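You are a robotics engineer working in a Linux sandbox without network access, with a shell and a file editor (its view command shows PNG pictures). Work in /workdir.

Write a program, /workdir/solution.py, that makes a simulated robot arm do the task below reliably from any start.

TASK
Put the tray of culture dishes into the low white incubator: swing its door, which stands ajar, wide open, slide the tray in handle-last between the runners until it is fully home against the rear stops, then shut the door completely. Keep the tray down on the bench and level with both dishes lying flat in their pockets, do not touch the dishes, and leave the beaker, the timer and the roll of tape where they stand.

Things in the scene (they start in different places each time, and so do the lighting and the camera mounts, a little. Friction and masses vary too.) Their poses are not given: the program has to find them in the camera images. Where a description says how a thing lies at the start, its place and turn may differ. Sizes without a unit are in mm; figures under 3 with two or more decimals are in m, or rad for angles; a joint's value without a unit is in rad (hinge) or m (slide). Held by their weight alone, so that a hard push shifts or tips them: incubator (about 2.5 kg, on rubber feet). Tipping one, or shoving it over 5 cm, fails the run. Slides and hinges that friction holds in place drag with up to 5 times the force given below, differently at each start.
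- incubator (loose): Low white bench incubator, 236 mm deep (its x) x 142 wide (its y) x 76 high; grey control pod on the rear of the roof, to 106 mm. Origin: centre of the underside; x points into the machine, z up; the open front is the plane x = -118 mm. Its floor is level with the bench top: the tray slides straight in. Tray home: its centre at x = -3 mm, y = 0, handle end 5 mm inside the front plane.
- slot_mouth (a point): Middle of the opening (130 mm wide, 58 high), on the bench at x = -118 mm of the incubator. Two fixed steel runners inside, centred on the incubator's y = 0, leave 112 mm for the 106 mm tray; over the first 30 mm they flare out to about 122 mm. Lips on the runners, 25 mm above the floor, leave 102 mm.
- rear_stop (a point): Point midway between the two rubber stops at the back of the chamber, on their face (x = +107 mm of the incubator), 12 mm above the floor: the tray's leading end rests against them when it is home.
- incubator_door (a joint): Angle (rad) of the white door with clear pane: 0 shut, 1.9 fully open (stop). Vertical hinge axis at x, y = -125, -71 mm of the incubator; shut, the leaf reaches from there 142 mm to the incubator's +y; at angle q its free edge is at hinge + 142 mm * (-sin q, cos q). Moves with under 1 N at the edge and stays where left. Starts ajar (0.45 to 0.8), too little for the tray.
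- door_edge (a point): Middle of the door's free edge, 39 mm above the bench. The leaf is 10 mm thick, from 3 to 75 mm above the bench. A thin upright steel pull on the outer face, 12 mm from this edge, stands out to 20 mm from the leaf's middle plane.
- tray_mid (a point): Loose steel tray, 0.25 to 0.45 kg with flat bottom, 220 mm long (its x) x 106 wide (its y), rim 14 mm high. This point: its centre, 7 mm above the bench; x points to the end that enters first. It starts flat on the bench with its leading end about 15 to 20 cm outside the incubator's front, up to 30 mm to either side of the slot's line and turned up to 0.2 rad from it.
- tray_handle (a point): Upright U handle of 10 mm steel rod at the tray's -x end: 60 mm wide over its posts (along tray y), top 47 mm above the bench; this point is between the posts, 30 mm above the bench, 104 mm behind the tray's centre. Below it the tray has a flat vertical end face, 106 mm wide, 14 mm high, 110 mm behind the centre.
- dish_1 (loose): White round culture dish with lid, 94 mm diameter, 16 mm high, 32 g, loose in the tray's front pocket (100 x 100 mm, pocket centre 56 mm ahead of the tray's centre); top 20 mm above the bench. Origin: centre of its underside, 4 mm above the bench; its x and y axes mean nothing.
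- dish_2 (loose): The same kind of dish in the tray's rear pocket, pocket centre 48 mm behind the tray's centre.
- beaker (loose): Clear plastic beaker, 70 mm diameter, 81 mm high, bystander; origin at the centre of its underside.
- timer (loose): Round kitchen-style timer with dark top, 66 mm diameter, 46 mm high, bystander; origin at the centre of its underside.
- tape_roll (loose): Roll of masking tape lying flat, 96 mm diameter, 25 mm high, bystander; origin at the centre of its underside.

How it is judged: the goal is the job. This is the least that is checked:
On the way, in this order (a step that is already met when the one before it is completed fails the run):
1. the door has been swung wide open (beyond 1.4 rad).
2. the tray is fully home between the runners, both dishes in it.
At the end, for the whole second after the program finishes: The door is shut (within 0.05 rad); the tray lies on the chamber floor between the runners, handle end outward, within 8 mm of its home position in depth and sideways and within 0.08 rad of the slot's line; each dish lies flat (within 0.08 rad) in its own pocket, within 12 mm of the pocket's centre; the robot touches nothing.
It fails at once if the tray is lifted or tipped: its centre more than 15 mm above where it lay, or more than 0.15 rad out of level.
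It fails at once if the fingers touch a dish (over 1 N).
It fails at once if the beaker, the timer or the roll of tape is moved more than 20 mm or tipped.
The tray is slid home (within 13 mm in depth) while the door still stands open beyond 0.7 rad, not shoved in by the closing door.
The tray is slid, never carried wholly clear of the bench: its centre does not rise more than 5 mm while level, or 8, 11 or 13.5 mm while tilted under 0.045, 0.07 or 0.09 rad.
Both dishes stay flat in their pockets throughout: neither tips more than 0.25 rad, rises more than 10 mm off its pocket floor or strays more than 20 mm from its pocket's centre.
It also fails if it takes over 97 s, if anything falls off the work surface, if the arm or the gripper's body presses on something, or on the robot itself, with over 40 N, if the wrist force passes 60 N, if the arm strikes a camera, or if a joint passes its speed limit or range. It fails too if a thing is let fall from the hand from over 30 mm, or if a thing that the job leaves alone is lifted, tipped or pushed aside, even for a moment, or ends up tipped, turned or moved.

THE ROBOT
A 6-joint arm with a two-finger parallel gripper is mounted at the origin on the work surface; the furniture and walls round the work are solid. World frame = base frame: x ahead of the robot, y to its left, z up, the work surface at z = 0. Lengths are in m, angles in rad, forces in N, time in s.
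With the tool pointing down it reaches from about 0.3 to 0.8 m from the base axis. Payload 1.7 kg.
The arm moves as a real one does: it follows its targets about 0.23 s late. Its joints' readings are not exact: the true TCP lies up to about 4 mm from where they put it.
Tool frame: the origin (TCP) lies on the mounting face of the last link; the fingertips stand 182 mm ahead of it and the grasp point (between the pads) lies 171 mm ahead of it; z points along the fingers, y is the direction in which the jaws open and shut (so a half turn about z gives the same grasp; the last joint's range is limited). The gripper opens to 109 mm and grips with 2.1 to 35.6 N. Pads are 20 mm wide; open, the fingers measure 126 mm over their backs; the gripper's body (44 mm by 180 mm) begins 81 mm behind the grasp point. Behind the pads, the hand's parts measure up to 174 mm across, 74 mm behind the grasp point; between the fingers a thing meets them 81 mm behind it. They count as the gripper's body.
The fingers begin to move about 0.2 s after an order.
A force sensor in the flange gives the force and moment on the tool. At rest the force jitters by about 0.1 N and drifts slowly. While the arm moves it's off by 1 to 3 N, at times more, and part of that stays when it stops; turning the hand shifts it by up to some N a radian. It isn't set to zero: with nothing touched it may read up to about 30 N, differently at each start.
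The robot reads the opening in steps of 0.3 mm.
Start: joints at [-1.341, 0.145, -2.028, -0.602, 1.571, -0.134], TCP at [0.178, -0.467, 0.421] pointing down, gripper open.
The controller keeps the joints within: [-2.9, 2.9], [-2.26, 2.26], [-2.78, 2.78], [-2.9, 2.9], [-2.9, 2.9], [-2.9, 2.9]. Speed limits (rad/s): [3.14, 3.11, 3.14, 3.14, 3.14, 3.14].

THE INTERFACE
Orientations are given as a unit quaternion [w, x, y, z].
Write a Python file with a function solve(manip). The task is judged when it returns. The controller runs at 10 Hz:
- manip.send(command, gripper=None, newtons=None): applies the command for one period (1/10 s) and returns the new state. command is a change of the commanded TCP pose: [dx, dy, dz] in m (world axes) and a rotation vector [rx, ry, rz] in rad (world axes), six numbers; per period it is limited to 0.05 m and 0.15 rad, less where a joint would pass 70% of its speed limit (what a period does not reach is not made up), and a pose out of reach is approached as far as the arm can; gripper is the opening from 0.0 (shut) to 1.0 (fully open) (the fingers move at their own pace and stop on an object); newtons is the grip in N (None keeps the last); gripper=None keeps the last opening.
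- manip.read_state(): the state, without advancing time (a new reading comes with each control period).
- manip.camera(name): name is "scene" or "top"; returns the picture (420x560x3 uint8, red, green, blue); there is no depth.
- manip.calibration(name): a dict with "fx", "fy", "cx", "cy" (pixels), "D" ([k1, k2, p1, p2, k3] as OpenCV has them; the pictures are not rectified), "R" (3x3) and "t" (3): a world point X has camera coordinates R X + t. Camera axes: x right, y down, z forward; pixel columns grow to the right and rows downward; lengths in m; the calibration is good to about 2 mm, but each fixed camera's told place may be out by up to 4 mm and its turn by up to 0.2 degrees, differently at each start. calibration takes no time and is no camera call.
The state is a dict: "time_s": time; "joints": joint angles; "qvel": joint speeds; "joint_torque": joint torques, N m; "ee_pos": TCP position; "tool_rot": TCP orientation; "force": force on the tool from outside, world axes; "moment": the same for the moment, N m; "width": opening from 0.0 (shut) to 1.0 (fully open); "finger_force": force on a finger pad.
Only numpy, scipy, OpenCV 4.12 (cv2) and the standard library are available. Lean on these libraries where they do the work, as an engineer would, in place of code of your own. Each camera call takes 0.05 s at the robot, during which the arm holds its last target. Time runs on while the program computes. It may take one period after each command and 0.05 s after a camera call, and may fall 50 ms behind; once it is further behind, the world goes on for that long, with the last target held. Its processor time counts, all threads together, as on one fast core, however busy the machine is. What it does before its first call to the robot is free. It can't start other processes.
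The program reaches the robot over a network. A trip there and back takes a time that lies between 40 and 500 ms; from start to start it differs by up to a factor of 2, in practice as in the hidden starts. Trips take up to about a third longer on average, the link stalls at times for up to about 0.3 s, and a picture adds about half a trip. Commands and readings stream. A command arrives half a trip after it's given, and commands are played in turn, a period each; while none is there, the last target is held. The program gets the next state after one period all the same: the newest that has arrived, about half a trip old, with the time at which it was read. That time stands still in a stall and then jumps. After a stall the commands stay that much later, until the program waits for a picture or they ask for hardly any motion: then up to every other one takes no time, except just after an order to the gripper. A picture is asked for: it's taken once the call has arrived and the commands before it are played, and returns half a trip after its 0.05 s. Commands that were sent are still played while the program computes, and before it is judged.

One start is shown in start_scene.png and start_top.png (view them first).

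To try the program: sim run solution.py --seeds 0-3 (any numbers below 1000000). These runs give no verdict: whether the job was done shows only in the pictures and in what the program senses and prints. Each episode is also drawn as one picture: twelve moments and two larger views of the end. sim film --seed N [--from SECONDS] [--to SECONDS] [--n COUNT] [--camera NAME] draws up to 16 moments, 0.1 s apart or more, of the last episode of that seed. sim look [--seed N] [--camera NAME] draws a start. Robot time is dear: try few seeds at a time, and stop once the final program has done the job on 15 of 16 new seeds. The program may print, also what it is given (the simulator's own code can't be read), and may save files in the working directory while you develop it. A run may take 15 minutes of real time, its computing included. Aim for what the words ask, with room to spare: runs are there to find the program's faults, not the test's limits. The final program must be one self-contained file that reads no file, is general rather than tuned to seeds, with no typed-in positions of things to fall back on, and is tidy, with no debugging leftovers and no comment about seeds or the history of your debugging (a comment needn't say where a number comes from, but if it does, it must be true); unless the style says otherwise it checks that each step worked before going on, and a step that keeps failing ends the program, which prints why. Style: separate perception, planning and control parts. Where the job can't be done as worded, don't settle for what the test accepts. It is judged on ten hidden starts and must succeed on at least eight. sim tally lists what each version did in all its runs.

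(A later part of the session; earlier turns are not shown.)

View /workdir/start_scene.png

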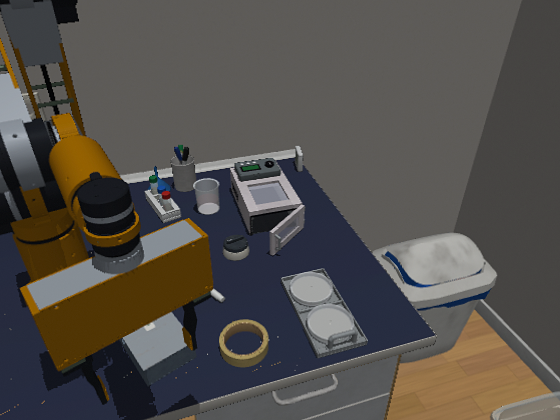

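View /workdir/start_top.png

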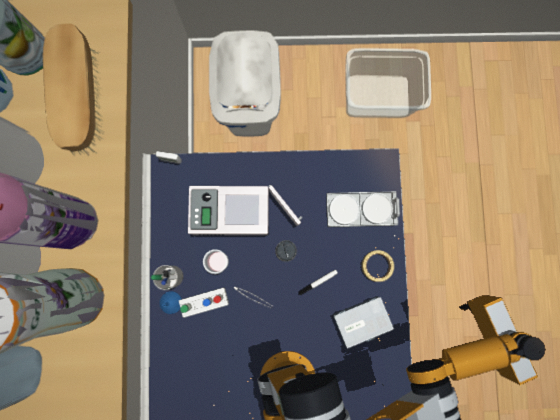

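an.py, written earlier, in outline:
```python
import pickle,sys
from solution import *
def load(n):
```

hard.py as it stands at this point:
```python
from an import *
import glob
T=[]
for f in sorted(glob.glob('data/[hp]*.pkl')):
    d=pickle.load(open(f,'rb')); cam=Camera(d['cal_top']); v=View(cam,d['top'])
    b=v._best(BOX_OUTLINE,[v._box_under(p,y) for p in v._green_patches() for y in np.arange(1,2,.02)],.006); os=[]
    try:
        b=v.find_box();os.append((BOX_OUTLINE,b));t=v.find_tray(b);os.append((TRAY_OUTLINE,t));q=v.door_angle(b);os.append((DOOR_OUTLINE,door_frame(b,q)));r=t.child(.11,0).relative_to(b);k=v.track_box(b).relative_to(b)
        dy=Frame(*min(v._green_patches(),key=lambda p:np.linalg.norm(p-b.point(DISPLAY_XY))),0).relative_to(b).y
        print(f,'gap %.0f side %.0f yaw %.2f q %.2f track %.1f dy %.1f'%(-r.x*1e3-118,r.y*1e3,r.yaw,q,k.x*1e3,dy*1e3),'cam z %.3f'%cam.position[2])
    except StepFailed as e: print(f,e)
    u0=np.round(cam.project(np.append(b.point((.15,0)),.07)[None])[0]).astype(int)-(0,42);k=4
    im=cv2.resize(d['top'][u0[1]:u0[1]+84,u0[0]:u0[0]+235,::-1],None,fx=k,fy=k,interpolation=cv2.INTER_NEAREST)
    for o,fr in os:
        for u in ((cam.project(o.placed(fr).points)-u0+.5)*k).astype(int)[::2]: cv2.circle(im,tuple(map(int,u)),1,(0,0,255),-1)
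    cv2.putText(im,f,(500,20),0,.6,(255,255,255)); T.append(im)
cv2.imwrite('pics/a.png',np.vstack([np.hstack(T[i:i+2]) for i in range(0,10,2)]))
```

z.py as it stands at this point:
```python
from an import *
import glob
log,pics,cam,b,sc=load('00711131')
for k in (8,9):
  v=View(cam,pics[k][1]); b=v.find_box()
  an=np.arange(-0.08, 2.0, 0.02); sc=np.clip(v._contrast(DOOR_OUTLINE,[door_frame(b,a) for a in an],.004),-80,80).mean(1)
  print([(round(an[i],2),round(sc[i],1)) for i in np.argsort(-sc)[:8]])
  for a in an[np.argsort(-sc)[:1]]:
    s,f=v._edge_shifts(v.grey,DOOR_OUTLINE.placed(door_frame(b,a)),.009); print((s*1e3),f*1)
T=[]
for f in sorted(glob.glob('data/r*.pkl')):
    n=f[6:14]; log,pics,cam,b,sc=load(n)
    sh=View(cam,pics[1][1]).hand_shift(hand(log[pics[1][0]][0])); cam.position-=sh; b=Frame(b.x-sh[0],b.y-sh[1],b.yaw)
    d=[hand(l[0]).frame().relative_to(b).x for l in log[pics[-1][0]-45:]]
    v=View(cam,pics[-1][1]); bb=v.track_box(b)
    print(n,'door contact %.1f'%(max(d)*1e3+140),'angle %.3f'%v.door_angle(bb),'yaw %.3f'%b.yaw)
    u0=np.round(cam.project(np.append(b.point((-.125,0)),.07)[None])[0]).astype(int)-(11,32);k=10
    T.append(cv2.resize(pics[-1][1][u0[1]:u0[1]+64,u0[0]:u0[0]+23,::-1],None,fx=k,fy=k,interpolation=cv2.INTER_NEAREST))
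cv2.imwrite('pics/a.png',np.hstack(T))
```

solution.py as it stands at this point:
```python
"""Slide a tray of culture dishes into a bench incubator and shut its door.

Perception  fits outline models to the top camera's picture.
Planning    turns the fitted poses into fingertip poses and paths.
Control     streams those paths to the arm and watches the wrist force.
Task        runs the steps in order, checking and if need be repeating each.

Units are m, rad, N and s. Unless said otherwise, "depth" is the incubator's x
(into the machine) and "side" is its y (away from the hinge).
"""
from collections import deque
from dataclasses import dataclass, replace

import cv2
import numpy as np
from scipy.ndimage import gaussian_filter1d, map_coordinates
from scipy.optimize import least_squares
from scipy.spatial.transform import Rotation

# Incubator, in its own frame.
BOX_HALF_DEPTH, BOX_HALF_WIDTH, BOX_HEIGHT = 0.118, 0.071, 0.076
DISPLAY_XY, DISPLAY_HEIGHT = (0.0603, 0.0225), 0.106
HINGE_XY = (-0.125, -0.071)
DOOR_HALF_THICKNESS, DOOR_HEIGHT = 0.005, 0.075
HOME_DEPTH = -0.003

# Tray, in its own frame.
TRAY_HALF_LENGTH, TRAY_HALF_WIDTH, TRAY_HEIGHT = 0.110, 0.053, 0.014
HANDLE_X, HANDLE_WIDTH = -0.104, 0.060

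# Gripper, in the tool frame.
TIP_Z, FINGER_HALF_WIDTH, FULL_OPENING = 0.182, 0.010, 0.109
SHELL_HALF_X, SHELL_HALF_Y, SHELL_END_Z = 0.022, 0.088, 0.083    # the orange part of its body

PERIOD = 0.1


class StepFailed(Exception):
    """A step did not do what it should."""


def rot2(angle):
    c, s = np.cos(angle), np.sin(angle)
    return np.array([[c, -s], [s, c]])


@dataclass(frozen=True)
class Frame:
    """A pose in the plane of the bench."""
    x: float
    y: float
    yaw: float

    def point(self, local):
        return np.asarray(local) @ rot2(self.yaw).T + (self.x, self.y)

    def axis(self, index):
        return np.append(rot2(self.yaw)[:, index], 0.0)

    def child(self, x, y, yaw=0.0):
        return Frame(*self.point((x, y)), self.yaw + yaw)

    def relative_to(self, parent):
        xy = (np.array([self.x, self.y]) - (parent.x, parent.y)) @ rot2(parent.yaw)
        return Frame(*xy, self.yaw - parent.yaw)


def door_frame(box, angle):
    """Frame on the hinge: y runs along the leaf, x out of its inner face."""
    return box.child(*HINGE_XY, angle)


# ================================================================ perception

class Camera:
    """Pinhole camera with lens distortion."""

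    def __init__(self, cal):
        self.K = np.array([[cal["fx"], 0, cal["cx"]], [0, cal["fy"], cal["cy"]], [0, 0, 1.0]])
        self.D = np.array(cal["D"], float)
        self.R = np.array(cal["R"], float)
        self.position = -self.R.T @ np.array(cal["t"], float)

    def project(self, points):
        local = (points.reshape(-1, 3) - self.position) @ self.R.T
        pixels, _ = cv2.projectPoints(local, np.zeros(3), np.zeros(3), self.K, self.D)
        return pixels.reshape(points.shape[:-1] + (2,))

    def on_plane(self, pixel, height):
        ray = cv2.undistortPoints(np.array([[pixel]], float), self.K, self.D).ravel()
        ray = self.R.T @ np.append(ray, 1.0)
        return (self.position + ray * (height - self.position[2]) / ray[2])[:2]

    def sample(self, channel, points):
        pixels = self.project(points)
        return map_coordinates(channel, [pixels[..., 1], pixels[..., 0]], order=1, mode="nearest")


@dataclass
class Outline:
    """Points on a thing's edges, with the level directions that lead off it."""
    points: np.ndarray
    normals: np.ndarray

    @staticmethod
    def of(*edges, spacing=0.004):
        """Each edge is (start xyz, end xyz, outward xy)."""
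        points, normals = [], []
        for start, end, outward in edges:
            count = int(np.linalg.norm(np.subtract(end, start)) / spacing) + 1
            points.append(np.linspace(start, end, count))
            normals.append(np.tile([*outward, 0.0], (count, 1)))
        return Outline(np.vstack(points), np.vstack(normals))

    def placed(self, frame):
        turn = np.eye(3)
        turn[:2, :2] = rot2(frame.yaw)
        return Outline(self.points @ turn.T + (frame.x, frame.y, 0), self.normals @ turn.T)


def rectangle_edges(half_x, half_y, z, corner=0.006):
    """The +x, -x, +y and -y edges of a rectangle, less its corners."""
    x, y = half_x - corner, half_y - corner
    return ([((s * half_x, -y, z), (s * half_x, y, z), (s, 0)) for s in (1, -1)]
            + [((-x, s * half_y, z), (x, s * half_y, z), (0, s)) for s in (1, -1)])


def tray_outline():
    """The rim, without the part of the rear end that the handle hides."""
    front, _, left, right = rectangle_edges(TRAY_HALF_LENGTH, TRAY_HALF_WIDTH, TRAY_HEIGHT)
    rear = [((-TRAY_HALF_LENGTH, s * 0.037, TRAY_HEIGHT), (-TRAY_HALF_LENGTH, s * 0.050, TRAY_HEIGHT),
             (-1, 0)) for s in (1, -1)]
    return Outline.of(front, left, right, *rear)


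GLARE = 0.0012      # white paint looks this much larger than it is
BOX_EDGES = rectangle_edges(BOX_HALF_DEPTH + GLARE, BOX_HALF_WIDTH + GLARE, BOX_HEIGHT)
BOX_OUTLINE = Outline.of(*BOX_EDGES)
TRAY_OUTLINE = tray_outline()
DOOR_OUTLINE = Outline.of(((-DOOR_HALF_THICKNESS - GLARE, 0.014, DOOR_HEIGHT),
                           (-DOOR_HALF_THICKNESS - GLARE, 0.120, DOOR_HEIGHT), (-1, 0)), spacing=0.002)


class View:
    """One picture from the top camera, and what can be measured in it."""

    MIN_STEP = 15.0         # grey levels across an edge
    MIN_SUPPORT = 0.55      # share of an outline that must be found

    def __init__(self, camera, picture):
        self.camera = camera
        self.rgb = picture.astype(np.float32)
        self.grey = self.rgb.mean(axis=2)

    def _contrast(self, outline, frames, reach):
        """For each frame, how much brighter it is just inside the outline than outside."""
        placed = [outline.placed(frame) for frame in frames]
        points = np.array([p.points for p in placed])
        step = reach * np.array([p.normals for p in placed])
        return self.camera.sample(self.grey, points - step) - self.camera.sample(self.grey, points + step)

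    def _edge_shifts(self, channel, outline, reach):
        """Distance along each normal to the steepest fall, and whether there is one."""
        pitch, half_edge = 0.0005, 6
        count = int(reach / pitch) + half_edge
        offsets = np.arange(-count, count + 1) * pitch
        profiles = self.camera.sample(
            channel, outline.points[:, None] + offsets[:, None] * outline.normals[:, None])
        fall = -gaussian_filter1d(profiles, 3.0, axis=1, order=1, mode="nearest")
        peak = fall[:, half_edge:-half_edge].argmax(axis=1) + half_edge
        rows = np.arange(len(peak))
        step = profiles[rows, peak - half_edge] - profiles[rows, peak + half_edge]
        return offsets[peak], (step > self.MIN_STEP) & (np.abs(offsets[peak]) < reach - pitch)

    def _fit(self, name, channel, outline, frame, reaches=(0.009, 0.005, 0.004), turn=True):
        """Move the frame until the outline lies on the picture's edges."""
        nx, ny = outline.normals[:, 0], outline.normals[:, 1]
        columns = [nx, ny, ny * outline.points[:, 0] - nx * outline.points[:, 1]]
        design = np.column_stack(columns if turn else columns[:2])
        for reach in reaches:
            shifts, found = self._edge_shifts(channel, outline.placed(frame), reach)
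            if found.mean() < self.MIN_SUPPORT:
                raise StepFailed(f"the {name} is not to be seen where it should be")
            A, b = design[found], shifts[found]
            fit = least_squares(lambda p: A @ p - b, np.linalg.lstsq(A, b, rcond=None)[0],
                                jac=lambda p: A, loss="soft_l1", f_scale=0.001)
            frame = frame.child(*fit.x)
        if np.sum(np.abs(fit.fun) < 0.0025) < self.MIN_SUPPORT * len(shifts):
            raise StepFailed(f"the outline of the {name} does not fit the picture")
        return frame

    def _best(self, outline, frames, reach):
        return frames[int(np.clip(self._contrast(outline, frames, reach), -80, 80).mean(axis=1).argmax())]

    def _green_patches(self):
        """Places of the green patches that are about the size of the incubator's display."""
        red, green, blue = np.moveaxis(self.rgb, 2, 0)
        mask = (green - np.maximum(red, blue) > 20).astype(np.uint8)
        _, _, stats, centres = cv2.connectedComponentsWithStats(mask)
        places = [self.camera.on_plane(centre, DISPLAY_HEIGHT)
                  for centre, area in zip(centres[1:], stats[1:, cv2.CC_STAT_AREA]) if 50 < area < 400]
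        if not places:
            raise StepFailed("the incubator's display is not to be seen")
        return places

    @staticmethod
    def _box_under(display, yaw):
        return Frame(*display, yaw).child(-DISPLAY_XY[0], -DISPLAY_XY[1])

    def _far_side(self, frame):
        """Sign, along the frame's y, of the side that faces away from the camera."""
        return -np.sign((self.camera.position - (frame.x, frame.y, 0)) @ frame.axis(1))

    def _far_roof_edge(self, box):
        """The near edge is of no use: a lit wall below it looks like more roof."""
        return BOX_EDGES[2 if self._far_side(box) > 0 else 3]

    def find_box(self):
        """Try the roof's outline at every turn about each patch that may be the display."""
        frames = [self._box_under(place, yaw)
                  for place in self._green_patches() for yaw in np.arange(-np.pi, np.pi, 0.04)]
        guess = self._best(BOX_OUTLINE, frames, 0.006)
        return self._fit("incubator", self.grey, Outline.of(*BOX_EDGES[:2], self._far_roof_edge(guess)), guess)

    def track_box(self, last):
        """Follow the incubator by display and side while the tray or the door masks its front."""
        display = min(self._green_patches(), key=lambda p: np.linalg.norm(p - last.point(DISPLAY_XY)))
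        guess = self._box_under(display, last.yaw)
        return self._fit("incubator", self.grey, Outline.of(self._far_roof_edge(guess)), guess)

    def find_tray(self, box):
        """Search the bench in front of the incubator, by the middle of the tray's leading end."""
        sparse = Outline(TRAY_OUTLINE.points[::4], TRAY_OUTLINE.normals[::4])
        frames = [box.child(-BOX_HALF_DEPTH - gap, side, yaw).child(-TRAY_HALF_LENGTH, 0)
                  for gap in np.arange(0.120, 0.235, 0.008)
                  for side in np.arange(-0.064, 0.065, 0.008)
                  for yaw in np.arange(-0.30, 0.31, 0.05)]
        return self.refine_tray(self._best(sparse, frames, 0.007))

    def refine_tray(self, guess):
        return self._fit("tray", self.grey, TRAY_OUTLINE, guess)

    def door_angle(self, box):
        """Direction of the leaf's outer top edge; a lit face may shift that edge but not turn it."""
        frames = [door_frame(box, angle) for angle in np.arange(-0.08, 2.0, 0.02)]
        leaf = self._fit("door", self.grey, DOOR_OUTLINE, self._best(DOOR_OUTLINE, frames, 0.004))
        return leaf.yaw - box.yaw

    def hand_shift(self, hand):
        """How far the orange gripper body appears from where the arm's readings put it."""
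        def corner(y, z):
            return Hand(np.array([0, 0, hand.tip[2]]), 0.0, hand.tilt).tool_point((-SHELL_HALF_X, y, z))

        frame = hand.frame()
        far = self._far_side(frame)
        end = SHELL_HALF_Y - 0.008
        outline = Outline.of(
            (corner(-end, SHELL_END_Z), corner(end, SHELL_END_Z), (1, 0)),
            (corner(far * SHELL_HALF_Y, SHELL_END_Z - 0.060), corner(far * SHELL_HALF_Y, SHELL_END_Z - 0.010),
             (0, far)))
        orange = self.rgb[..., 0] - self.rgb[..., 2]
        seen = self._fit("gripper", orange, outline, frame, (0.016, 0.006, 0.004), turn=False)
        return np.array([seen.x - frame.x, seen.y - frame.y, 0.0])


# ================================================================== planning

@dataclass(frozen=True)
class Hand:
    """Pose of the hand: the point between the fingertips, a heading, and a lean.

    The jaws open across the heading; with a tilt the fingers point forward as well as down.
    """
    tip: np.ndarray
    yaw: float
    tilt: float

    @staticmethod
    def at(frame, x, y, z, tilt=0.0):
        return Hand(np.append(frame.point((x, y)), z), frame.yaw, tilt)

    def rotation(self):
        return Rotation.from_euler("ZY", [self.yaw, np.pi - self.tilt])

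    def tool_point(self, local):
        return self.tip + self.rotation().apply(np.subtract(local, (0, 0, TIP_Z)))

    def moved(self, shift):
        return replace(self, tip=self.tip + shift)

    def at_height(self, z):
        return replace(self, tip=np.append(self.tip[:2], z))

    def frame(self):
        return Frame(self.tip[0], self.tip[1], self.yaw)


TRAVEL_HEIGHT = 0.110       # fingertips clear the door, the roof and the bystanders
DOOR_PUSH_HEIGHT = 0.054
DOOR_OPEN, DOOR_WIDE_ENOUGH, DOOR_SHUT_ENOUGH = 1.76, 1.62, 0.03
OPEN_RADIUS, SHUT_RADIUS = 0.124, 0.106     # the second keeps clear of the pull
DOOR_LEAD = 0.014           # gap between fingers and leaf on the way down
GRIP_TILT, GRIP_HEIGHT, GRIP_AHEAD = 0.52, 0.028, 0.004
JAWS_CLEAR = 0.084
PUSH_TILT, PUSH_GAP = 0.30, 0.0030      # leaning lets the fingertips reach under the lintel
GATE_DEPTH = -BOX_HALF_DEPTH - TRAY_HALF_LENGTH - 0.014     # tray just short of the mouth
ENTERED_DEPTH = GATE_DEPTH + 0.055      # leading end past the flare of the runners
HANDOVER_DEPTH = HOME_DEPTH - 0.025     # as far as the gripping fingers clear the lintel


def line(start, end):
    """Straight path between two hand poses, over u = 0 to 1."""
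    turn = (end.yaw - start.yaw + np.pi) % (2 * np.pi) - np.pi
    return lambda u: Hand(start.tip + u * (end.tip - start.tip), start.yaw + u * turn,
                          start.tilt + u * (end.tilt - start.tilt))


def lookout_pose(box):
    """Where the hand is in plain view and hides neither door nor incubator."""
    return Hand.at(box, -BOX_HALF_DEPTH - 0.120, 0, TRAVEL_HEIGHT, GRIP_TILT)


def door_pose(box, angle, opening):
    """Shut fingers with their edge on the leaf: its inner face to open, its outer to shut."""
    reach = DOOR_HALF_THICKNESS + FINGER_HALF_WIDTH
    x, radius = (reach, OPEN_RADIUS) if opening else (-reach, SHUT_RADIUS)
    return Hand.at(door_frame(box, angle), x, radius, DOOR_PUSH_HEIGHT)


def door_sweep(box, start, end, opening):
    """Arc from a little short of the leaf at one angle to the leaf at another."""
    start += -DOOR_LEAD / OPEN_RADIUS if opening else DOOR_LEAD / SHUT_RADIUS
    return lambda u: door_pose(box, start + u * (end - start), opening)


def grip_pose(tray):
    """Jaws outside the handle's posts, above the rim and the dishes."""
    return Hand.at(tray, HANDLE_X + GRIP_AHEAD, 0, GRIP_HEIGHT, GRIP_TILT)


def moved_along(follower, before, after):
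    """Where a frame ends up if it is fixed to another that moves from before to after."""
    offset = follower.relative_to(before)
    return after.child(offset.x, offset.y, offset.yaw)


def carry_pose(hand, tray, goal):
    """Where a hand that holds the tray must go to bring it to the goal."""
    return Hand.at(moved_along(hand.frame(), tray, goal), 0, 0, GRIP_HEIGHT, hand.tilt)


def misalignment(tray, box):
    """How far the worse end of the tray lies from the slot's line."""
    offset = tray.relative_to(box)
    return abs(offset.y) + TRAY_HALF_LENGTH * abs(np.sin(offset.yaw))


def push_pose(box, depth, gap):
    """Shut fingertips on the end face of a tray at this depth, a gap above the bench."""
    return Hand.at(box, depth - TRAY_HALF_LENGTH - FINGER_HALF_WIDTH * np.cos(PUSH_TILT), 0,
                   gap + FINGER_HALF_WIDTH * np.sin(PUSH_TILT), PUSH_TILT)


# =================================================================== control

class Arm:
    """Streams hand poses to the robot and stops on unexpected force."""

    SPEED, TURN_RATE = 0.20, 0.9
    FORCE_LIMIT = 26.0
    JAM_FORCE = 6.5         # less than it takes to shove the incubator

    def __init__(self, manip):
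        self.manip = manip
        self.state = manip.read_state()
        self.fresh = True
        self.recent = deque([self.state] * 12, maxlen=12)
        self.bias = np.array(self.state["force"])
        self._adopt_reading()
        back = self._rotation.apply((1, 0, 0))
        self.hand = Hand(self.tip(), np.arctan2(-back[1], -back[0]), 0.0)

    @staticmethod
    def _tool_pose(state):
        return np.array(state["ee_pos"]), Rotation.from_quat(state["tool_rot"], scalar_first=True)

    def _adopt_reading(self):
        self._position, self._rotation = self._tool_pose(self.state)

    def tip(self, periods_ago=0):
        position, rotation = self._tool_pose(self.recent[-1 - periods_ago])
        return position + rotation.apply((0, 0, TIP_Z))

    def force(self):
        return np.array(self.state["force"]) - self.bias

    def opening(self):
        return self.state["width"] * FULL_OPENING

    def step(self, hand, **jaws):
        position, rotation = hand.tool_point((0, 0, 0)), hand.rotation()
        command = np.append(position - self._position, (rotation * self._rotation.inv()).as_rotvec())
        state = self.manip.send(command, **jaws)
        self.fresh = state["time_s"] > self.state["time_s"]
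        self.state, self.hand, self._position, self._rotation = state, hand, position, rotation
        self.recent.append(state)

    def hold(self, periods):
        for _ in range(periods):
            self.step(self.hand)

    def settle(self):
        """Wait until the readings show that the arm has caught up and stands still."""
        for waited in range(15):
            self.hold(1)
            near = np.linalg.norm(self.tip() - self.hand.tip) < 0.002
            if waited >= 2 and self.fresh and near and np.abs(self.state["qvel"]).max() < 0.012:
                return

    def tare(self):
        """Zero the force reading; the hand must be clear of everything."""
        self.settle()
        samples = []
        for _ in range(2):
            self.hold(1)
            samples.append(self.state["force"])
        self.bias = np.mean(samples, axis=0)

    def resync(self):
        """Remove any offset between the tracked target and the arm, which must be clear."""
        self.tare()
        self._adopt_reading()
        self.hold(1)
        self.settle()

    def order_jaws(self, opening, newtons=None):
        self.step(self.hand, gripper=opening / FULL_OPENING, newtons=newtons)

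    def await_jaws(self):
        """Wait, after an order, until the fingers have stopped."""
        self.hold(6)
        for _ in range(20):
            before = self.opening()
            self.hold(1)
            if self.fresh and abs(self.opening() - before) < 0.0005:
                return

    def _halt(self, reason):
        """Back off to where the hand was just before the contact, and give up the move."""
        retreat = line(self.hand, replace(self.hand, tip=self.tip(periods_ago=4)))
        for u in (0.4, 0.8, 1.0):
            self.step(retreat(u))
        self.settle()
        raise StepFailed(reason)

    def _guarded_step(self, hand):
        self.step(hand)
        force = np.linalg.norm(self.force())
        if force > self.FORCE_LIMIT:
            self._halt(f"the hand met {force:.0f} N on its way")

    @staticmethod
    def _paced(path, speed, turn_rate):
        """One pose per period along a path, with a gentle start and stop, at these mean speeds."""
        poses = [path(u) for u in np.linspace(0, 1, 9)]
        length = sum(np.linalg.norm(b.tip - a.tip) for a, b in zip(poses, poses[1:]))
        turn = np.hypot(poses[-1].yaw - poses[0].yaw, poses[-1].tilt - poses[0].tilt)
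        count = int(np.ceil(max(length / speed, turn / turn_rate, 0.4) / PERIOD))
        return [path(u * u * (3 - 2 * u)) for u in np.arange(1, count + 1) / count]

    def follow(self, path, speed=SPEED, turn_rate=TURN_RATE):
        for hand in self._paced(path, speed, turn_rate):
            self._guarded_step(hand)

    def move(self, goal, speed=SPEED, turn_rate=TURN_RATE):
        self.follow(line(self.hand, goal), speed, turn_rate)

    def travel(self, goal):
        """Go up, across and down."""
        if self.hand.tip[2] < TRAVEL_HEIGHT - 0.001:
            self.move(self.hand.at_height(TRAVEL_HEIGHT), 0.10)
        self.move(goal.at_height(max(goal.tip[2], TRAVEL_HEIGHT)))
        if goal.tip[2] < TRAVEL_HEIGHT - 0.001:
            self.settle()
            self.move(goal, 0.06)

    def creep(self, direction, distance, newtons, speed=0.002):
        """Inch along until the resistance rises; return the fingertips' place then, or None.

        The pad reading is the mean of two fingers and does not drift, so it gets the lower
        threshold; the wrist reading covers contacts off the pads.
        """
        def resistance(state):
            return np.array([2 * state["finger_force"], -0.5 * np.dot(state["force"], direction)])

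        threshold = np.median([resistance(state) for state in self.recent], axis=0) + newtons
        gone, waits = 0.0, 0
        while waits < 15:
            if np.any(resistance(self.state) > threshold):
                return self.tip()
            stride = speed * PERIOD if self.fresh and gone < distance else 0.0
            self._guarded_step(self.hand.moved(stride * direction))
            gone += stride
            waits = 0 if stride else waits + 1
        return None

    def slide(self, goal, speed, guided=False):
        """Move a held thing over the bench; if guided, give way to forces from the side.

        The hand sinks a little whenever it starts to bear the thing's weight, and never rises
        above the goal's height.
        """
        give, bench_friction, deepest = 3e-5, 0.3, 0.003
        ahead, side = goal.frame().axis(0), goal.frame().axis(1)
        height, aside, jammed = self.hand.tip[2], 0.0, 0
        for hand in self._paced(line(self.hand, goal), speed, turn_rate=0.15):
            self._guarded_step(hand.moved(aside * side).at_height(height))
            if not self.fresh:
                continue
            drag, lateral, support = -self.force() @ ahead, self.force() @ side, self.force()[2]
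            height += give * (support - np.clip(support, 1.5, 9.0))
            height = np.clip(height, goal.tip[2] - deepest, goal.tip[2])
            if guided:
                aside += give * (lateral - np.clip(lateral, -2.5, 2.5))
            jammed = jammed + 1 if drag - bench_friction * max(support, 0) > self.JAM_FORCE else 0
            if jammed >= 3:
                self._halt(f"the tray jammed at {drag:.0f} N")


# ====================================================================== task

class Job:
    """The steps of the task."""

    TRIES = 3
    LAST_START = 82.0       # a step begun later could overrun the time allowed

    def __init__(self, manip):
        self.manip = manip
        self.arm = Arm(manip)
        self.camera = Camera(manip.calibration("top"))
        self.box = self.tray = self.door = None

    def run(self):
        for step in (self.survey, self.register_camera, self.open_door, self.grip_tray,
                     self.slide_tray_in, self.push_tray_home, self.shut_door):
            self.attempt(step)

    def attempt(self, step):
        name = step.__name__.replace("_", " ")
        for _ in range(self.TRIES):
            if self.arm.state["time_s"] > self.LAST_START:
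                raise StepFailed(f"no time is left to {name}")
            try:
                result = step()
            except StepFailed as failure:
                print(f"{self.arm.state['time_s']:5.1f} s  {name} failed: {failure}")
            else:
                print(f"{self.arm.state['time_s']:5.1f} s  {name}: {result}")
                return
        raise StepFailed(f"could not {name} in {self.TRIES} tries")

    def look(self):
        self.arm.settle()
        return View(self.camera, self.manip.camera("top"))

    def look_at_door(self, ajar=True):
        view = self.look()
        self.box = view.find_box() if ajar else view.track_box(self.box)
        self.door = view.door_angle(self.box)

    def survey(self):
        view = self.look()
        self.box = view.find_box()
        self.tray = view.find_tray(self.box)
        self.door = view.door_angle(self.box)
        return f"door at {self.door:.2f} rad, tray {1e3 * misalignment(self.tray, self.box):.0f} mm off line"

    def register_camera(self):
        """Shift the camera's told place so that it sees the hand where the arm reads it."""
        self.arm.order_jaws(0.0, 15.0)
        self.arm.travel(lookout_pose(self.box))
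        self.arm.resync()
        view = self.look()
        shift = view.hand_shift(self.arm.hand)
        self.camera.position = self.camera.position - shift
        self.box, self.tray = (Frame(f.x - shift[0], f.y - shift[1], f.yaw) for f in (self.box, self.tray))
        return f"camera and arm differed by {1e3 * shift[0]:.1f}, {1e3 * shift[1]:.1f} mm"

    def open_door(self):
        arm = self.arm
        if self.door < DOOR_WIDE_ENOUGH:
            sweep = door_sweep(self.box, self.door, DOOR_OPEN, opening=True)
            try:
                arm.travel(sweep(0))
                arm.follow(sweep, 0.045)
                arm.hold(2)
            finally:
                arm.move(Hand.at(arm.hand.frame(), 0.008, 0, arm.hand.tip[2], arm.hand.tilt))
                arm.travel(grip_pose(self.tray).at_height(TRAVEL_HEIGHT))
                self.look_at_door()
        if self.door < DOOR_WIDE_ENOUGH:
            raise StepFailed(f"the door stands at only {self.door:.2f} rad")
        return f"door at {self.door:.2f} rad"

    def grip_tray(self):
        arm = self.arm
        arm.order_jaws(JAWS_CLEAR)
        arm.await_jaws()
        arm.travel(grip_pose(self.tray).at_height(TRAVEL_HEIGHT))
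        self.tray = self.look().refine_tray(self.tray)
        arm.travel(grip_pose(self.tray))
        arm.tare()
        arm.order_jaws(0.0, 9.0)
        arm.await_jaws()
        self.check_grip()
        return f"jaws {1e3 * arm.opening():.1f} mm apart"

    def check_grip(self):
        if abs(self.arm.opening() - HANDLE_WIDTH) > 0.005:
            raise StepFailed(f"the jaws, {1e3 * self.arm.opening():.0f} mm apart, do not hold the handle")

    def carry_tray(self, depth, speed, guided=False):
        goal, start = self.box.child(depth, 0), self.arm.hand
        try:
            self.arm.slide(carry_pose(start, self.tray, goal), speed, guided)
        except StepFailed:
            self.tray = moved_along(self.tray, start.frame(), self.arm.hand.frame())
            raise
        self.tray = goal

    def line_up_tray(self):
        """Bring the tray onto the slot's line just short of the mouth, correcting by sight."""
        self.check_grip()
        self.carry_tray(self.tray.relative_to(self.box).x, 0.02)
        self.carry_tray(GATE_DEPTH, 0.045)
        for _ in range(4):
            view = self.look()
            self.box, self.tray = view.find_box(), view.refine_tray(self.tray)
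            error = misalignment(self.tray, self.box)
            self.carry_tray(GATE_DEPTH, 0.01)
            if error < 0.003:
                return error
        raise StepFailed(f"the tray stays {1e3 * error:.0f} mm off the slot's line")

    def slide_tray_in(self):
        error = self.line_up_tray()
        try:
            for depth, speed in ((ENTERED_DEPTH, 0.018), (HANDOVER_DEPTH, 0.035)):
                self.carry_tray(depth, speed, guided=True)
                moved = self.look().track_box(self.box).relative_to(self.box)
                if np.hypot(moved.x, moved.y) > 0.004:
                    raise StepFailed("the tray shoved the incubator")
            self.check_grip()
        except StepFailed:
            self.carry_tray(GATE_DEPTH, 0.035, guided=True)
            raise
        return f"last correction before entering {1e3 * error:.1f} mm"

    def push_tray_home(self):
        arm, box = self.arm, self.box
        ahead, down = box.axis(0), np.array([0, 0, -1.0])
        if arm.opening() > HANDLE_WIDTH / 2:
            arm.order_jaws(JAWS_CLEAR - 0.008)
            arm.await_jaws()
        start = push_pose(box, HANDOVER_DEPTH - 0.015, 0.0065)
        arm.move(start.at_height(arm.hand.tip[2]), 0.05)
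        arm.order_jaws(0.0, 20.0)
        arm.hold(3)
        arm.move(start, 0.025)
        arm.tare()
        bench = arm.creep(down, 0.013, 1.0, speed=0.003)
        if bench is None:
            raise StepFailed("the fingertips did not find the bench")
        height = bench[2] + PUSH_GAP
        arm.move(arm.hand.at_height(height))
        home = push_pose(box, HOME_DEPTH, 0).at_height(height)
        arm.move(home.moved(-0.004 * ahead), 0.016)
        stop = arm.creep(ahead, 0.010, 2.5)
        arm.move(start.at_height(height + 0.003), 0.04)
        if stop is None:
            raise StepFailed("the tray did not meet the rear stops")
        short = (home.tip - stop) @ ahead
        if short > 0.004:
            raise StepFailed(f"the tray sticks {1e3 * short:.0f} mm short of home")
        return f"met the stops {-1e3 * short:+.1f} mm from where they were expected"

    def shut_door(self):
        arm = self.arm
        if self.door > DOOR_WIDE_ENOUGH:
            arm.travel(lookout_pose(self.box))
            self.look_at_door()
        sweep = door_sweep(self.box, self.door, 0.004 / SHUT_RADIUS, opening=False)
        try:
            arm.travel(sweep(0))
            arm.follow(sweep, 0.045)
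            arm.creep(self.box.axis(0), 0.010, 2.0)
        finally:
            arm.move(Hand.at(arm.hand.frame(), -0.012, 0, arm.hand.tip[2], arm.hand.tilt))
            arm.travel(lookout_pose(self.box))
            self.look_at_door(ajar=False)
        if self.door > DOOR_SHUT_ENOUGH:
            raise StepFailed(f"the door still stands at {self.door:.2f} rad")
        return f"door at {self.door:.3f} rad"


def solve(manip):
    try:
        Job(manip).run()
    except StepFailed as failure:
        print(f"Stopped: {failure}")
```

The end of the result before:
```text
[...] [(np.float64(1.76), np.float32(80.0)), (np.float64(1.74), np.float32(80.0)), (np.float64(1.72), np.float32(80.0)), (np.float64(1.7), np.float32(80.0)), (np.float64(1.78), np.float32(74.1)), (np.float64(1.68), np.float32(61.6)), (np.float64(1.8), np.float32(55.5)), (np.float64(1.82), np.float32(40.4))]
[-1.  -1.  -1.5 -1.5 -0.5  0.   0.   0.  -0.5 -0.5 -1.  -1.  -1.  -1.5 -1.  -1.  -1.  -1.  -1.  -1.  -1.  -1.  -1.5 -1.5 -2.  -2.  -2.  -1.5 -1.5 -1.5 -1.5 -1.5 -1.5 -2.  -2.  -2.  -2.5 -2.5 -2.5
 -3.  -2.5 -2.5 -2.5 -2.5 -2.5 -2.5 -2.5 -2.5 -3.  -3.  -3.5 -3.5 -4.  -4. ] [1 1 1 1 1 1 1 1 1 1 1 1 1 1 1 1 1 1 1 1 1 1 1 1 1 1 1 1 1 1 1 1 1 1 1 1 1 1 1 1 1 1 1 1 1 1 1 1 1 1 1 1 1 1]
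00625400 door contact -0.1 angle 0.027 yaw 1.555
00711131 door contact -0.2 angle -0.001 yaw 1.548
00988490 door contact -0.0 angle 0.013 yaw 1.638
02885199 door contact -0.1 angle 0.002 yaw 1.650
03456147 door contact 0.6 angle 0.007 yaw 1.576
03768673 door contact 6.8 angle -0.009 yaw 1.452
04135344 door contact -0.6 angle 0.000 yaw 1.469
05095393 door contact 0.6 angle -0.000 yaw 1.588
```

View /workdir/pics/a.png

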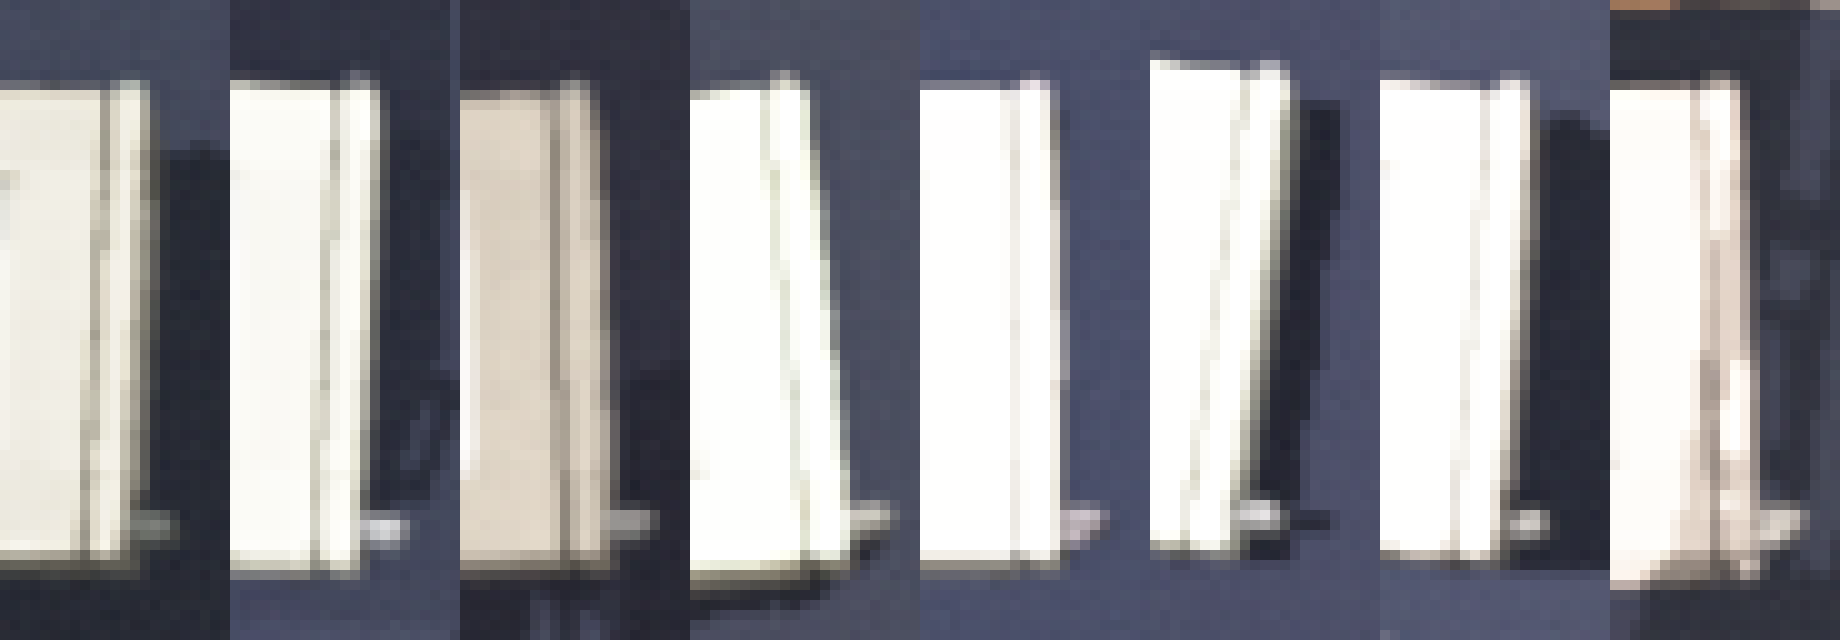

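```bash
cd /workdir; cat > drift.py <<'E'
from an import *
log,pics,cam,b,sc=load('00711131'); rng=np.random.default_rng(0)
v=View(cam,pics[8][1]); b=v.find_box(); out=[];bad=0;tr=[]
for i in range(300):
    bb=b.child(*rng.normal(0,[3e-4,3e-4,2e-3])); g=door_frame(bb,1.70)
    try: out.append(v._fit('door',v.grey,DOOR_OUTLINE,g).relative_to(g).y)
    except StepFailed: bad+=1
print('failures',bad,'max drift along leaf mm',np.abs(out).max()*1e3)
E
python3 drift.py
python3 - <<'E'
s=open('solution.py').read()
def rep(a,b):
    global s
    assert s.count(a)==1,(s.count(a),a)
    s=s.replace(a,b)
def between(a,b,new):
    global s
    i=s.index(a); j=s.index(b,i); s=s[:i]+new+s[j:]
between('        """Move the frame until','    def _best','''        """Move the frame until the outline lies on the picture's edges.

        A weak pull towards no change pins whatever the edges found leave undetermined.
        """
        nx, ny = outline.normals[:, 0], outline.normals[:, 1]
        columns = [nx, ny, ny * outline.points[:, 0] - nx * outline.points[:, 1]]
        design = np.column_stack(columns if turn else columns[:2])
        pull = np.diag([0.1, 0.1, 0.01][:design.shape[1]])
        for reach in reaches:
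            shifts, found = self._edge_shifts(channel, outline.placed(frame), reach)
            if found.mean() < self.MIN_SUPPORT:
                raise StepFailed(f"the {name} is not to be seen where it should be")
            A = np.vstack([design[found], pull])
            b = 1e3 * np.append(shifts[found], np.zeros(len(pull)))
            fit = least_squares(lambda p: A @ p - b, np.linalg.lstsq(A, b, rcond=None)[0],
                                jac=lambda p: A, loss="soft_l1")
            frame = frame.child(*fit.x / 1e3)
        if np.sum(np.abs(fit.fun[:-len(pull)]) < 2.5) < self.MIN_SUPPORT * len(shifts):
            raise StepFailed(f"the outline of the {name} does not fit the picture")
        return frame

''')
rep("        self.grey = self.rgb.mean(axis=2)\n","        self.white = self.rgb.min(axis=2)   # dark for the bench, the wooden floor and the arm\n")
s=s.replace("self.grey","self.white")
rep("orange = self.rgb[..., 0] - self.rgb[..., 2]","orange = self.rgb[..., 0] - 1.5 * self.rgb[..., 2]")
rep("DOOR_SHUT_ENOUGH = 1.76, 1.62, 0.03","DOOR_SHUT_ENOUGH = 1.78, 1.62, 0.04")
between("        sweep = door_sweep(self.box, self.door, 0.004","def solve",'''        ahead, shut = self.box.axis(0), door_pose(self.box, 0.0, opening=False)
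        sweep = door_sweep(self.box, self.door, 0.004 / SHUT_RADIUS, opening=False)
        try:
            arm.travel(sweep(0))
            arm.follow(sweep, 0.045)
            stop = arm.creep(ahead, 0.010, 2.0)
        finally:
            arm.move(Hand.at(arm.hand.frame(), -0.012, 0, arm.hand.tip[2], arm.hand.tilt))
            arm.travel(lookout_pose(self.box))
            self.look_at_door(ajar=False)
        if stop is None:
            raise StepFailed("the door did not meet its frame")
        felt = (shut.tip - stop) @ ahead / SHUT_RADIUS
        result = f"door at {felt:.3f} rad by touch, {self.door:.3f} rad by sight"
        if felt > 0.025 or self.door > DOOR_SHUT_ENOUGH:
            raise StepFailed(result)
        return result


''')
open('solution.py','w').write(s)
E
sed -i 's/v.grey/v.white/' drift.py; python3 drift.py; python3 hard.py
cat > z.py <<'E'
from an import *
import glob
def res(v,o,f):
    s,ok=v._edge_shifts(v.white,o.placed(f),.004)
    return np.array([1e3*np.median(s[ok&(o.normals[:,:2]@n>.5)]) for n in((1,0),(-1,0),(0,1),(0,-1))]),ok.mean().round(2)
for f in sorted(glob.glob('data/r*.pkl')):
    n=f[6:14]; log,pics,cam,b,sc=load(n)
    print(n,View(cam,pics[1][1]).hand_shift(hand(log[pics[1][0]][0]))*1e3,*res(View(cam,pics[0][1]),BOX_OUTLINE,b),end=' ')
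    v=View(cam,pics[4][1]); t=v.refine_tray(b.child(GATE_DEPTH,0)); print(*res(v,TRAY_OUTLINE,t),'mis %.1f'%(1e3*misalignment(t,b)),end=' door ')
    for k in (0,2,-2,-1):
        v=View(cam,pics[k][1]); print('%.3f'%v.door_angle(v.track_box(b)),end=' ')
    print()
E
python3 z.py
```

```text
failures 7 max drift along leaf mm 101.12708534297707
failures 0 max drift along leaf mm 0.0043944812073244185
data/h00448919.pkl gap 169 side -17 yaw -0.11 q 0.66 track 0.2 dy 22.4 cam z 1.393
data/h00524291.pkl gap 171 side 42 yaw 0.17 q 0.73 track 0.7 dy 22.1 cam z 1.362
data/h00625400.pkl gap 167 side -44 yaw -0.16 q 0.54 track -0.5 dy 22.2 cam z 1.373
data/h00711131.pkl gap 191 side -19 yaw -0.08 q 0.79 track -0.4 dy 21.9 cam z 1.359
data/h00988490.pkl gap 177 side 23 yaw 0.19 q 0.73 track 0.4 dy 22.2 cam z 1.381
data/h01295064.pkl gap 191 side 40 yaw 0.15 q 0.53 track 0.3 dy 22.3 cam z 1.394
data/h01508025.pkl gap 168 side 40 yaw 0.13 q 0.51 track 0.3 dy 23.6 cam z 1.375
data/h02831027.pkl gap 186 side -2 yaw -0.12 q 0.63 track 0.2 dy 22.9 cam z 1.391
data/h03970952.pkl gap 194 side -21 yaw -0.13 q 0.62 track -0.6 dy 22.3 cam z 1.374
data/h05095393.pkl gap 193 side 8 yaw -0.10 q 0.72 track -0.1 dy 22.9 cam z 1.356
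data/p00689996.pkl gap 175 side 18 yaw 0.08 q 0.80 track -0.4 dy 22.5 cam z 1.386
data/p00739198.pkl gap 190 side 28 yaw 0.16 q 0.57 track -0.1 dy 22.8 cam z 1.389
data/p01128272.pkl gap 167 side -18 yaw 0.12 q 0.56 track -0.4 dy 22.7 cam z 1.356
data/p01959839.pkl gap 191 side 7 yaw -0.03 q 0.63 track -0.1 dy 22.2 cam z 1.389
data/p02445618.pkl gap 165 side -6 yaw 0.18 q 0.50 track 0.3 dy 22.4 cam z 1.357
data/p02885199.pkl gap 181 side 22 yaw 0.02 q 0.56 track 0.3 dy 22.4 cam z 1.359
data/p03128805.pkl gap 184 side -20 yaw -0.16 q 0.76 track 0.2 dy 22.3 cam z 1.376
data/p03292030.pkl gap 183 side 34 yaw 0.15 q 0.66 track -0.1 dy 22.2 cam z 1.357
data/p03327269.pkl gap 184 side -25 yaw -0.18 q 0.47 track -0.1 dy 23.4 cam z 1.386
data/p03456147.pkl gap 182 side 10 yaw 0.09 q 0.48 track 0.7 dy 22.5 cam z 1.381
data/p03728229.pkl gap 166 side 1 yaw -0.19 q 0.70 track 0.3 dy 22.3 cam z 1.382
data/p03732136.pkl gap 192 side 12 yaw -0.02 q 0.65 track -0.2 dy 22.7 cam z 1.355
data/p03768673.pkl gap 164 side 9 yaw 0.02 q 0.74 track -0.2 dy 22.5 cam z 1.362
data/p04135344.pkl gap 171 side -29 yaw -0.09 q 0.66 track -0.0 dy 22.2 cam z 1.386
data/p04244835.pkl gap 177 side 15 yaw -0.01 q 0.68 track 0.3 dy 22.7 cam z 1.356
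data/p04254547.pkl gap 165 side 24 yaw 0.16 q 0.48 track -0.0 dy 21.9 cam z 1.364
00625400 [-2.8 -2.9  0. ] [-0.5  0.  -1.5  0. ] 1.0 [ 0.  -0.5  0.5  1. ] 0.91 mis 3.5 door 0.535 1.723 1.723 -0.002 
00711131 [ 0.4 -4.9  0. ] [0. 0. 1. 0.] 1.0 [0. 0. 1. 1.] 0.94 mis 3.4 door 0.786 1.731 1.731 0.000 
00988490 [ 5.7 -5.6  0. ] [0.5 0.5 1.  0. ] 1.0 [0.  0.  0.5 1.2] 0.86 mis 2.8 door 0.734 1.735 1.740 0.018 
02885199 [-1.1  2.2  0. ] [0.  0.2 0.  0. ] 1.0 [-0.2 -1.   0.5  1. ] 0.87 mis 1.4 door 0.560 1.756 1.755 0.008 
03456147 [ 2.5 -5.2  0. ] [0.5 0.5 0.5 0. ] 1.0 [ 0.   0.  -0.2  0. ] 0.89 mis 4.6 door 0.485 1.750 1.751 0.007 
03768673 [ 6.  -2.1  0. ] [0.5 0.5 0.5 0. ] 1.0 [0.2 1.  0.5 1. ] 0.94 mis 3.2 door 0.737 1.743 0.007 0.007 
04135344 [ 6.3 -1.4  0. ] [0.5 1.  0.  0. ] 1.0 [0.2 1.  1.  1. ] 0.89 mis 2.6 door 0.660 1.735 1.736 0.002 
05095393 [ 0.8 -5.4  0. ] [0.  0.  0.8 0. ] 0.74 [0.2 0.2 1.  1.5] 0.88 mis 3.4 door 0.717 1.749 1.755 0.000
```

```bash
cd /workdir; sed -i 's/LAST_START = 82.0/LAST_START = 80.0/' solution.py; cat solution.py wrap.py > dev.py; cat >> dev.py <<'E'
_lu=Job.line_up_tray
def lu(self):
    e=_lu(self)
    if not hasattr(self,'did'):
        self.did=1
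        self.arm.slide(self.arm.hand.moved(0.014*self.box.axis(1)).at_height(GRIP_HEIGHT),0.02)
    return e
Job.line_up_tray=lu
E
sim run dev.py --seeds 4; n=$(ls -t data/r*|head -1|cut -c7-14); python3 an.py $n
```

View /workdir/pics/a.png

```text
seed 4: ran (35.52 s, 0.18 s of it while the program computed)
  peaks (forces smoothed over 0.04 s; joint_speed as a share of its limit): {'wrist_N': 16.56, 'joint_speed': 0.24}
  printed:
      0.3 s  survey: door at 0.66 rad, tray 34 mm off line
      5.0 s  register camera: camera and arm differed by -2.1, -1.0 mm
     14.9 s  open door: door at 1.75 rad
     20.5 s  grip tray: jaws 59.6 mm apart
     31.6 s  slide tray in failed: the tray jammed at 11 N
     32.7 s  slide tray in failed: the tray is not to be seen where it should be
     33.9 s  slide tray in failed: the tray is not to be seen where it should be
    Stopped: could not slide tray in in 3 tries
    log 03292030
seed 4 drawn, picture: /workdir/pics/film_40_4.png
1 run
0.3 box -0.1 -0.0 -0.0001 door 0.663
5.0 box -0.1 -0.0 -0.0001 door 0.664
14.9 box -0.1 -0.1 -0.0003 door 1.752
16.9 box -0.1 -0.1 0.0001 door 1.751
26.9 box -0.1 0.0 -0.0003 door 1.752
32.7 box 5.6 0.8 -0.0266 door 1.758
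33.9 box 5.6 0.7 -0.0265 door 1.758
```

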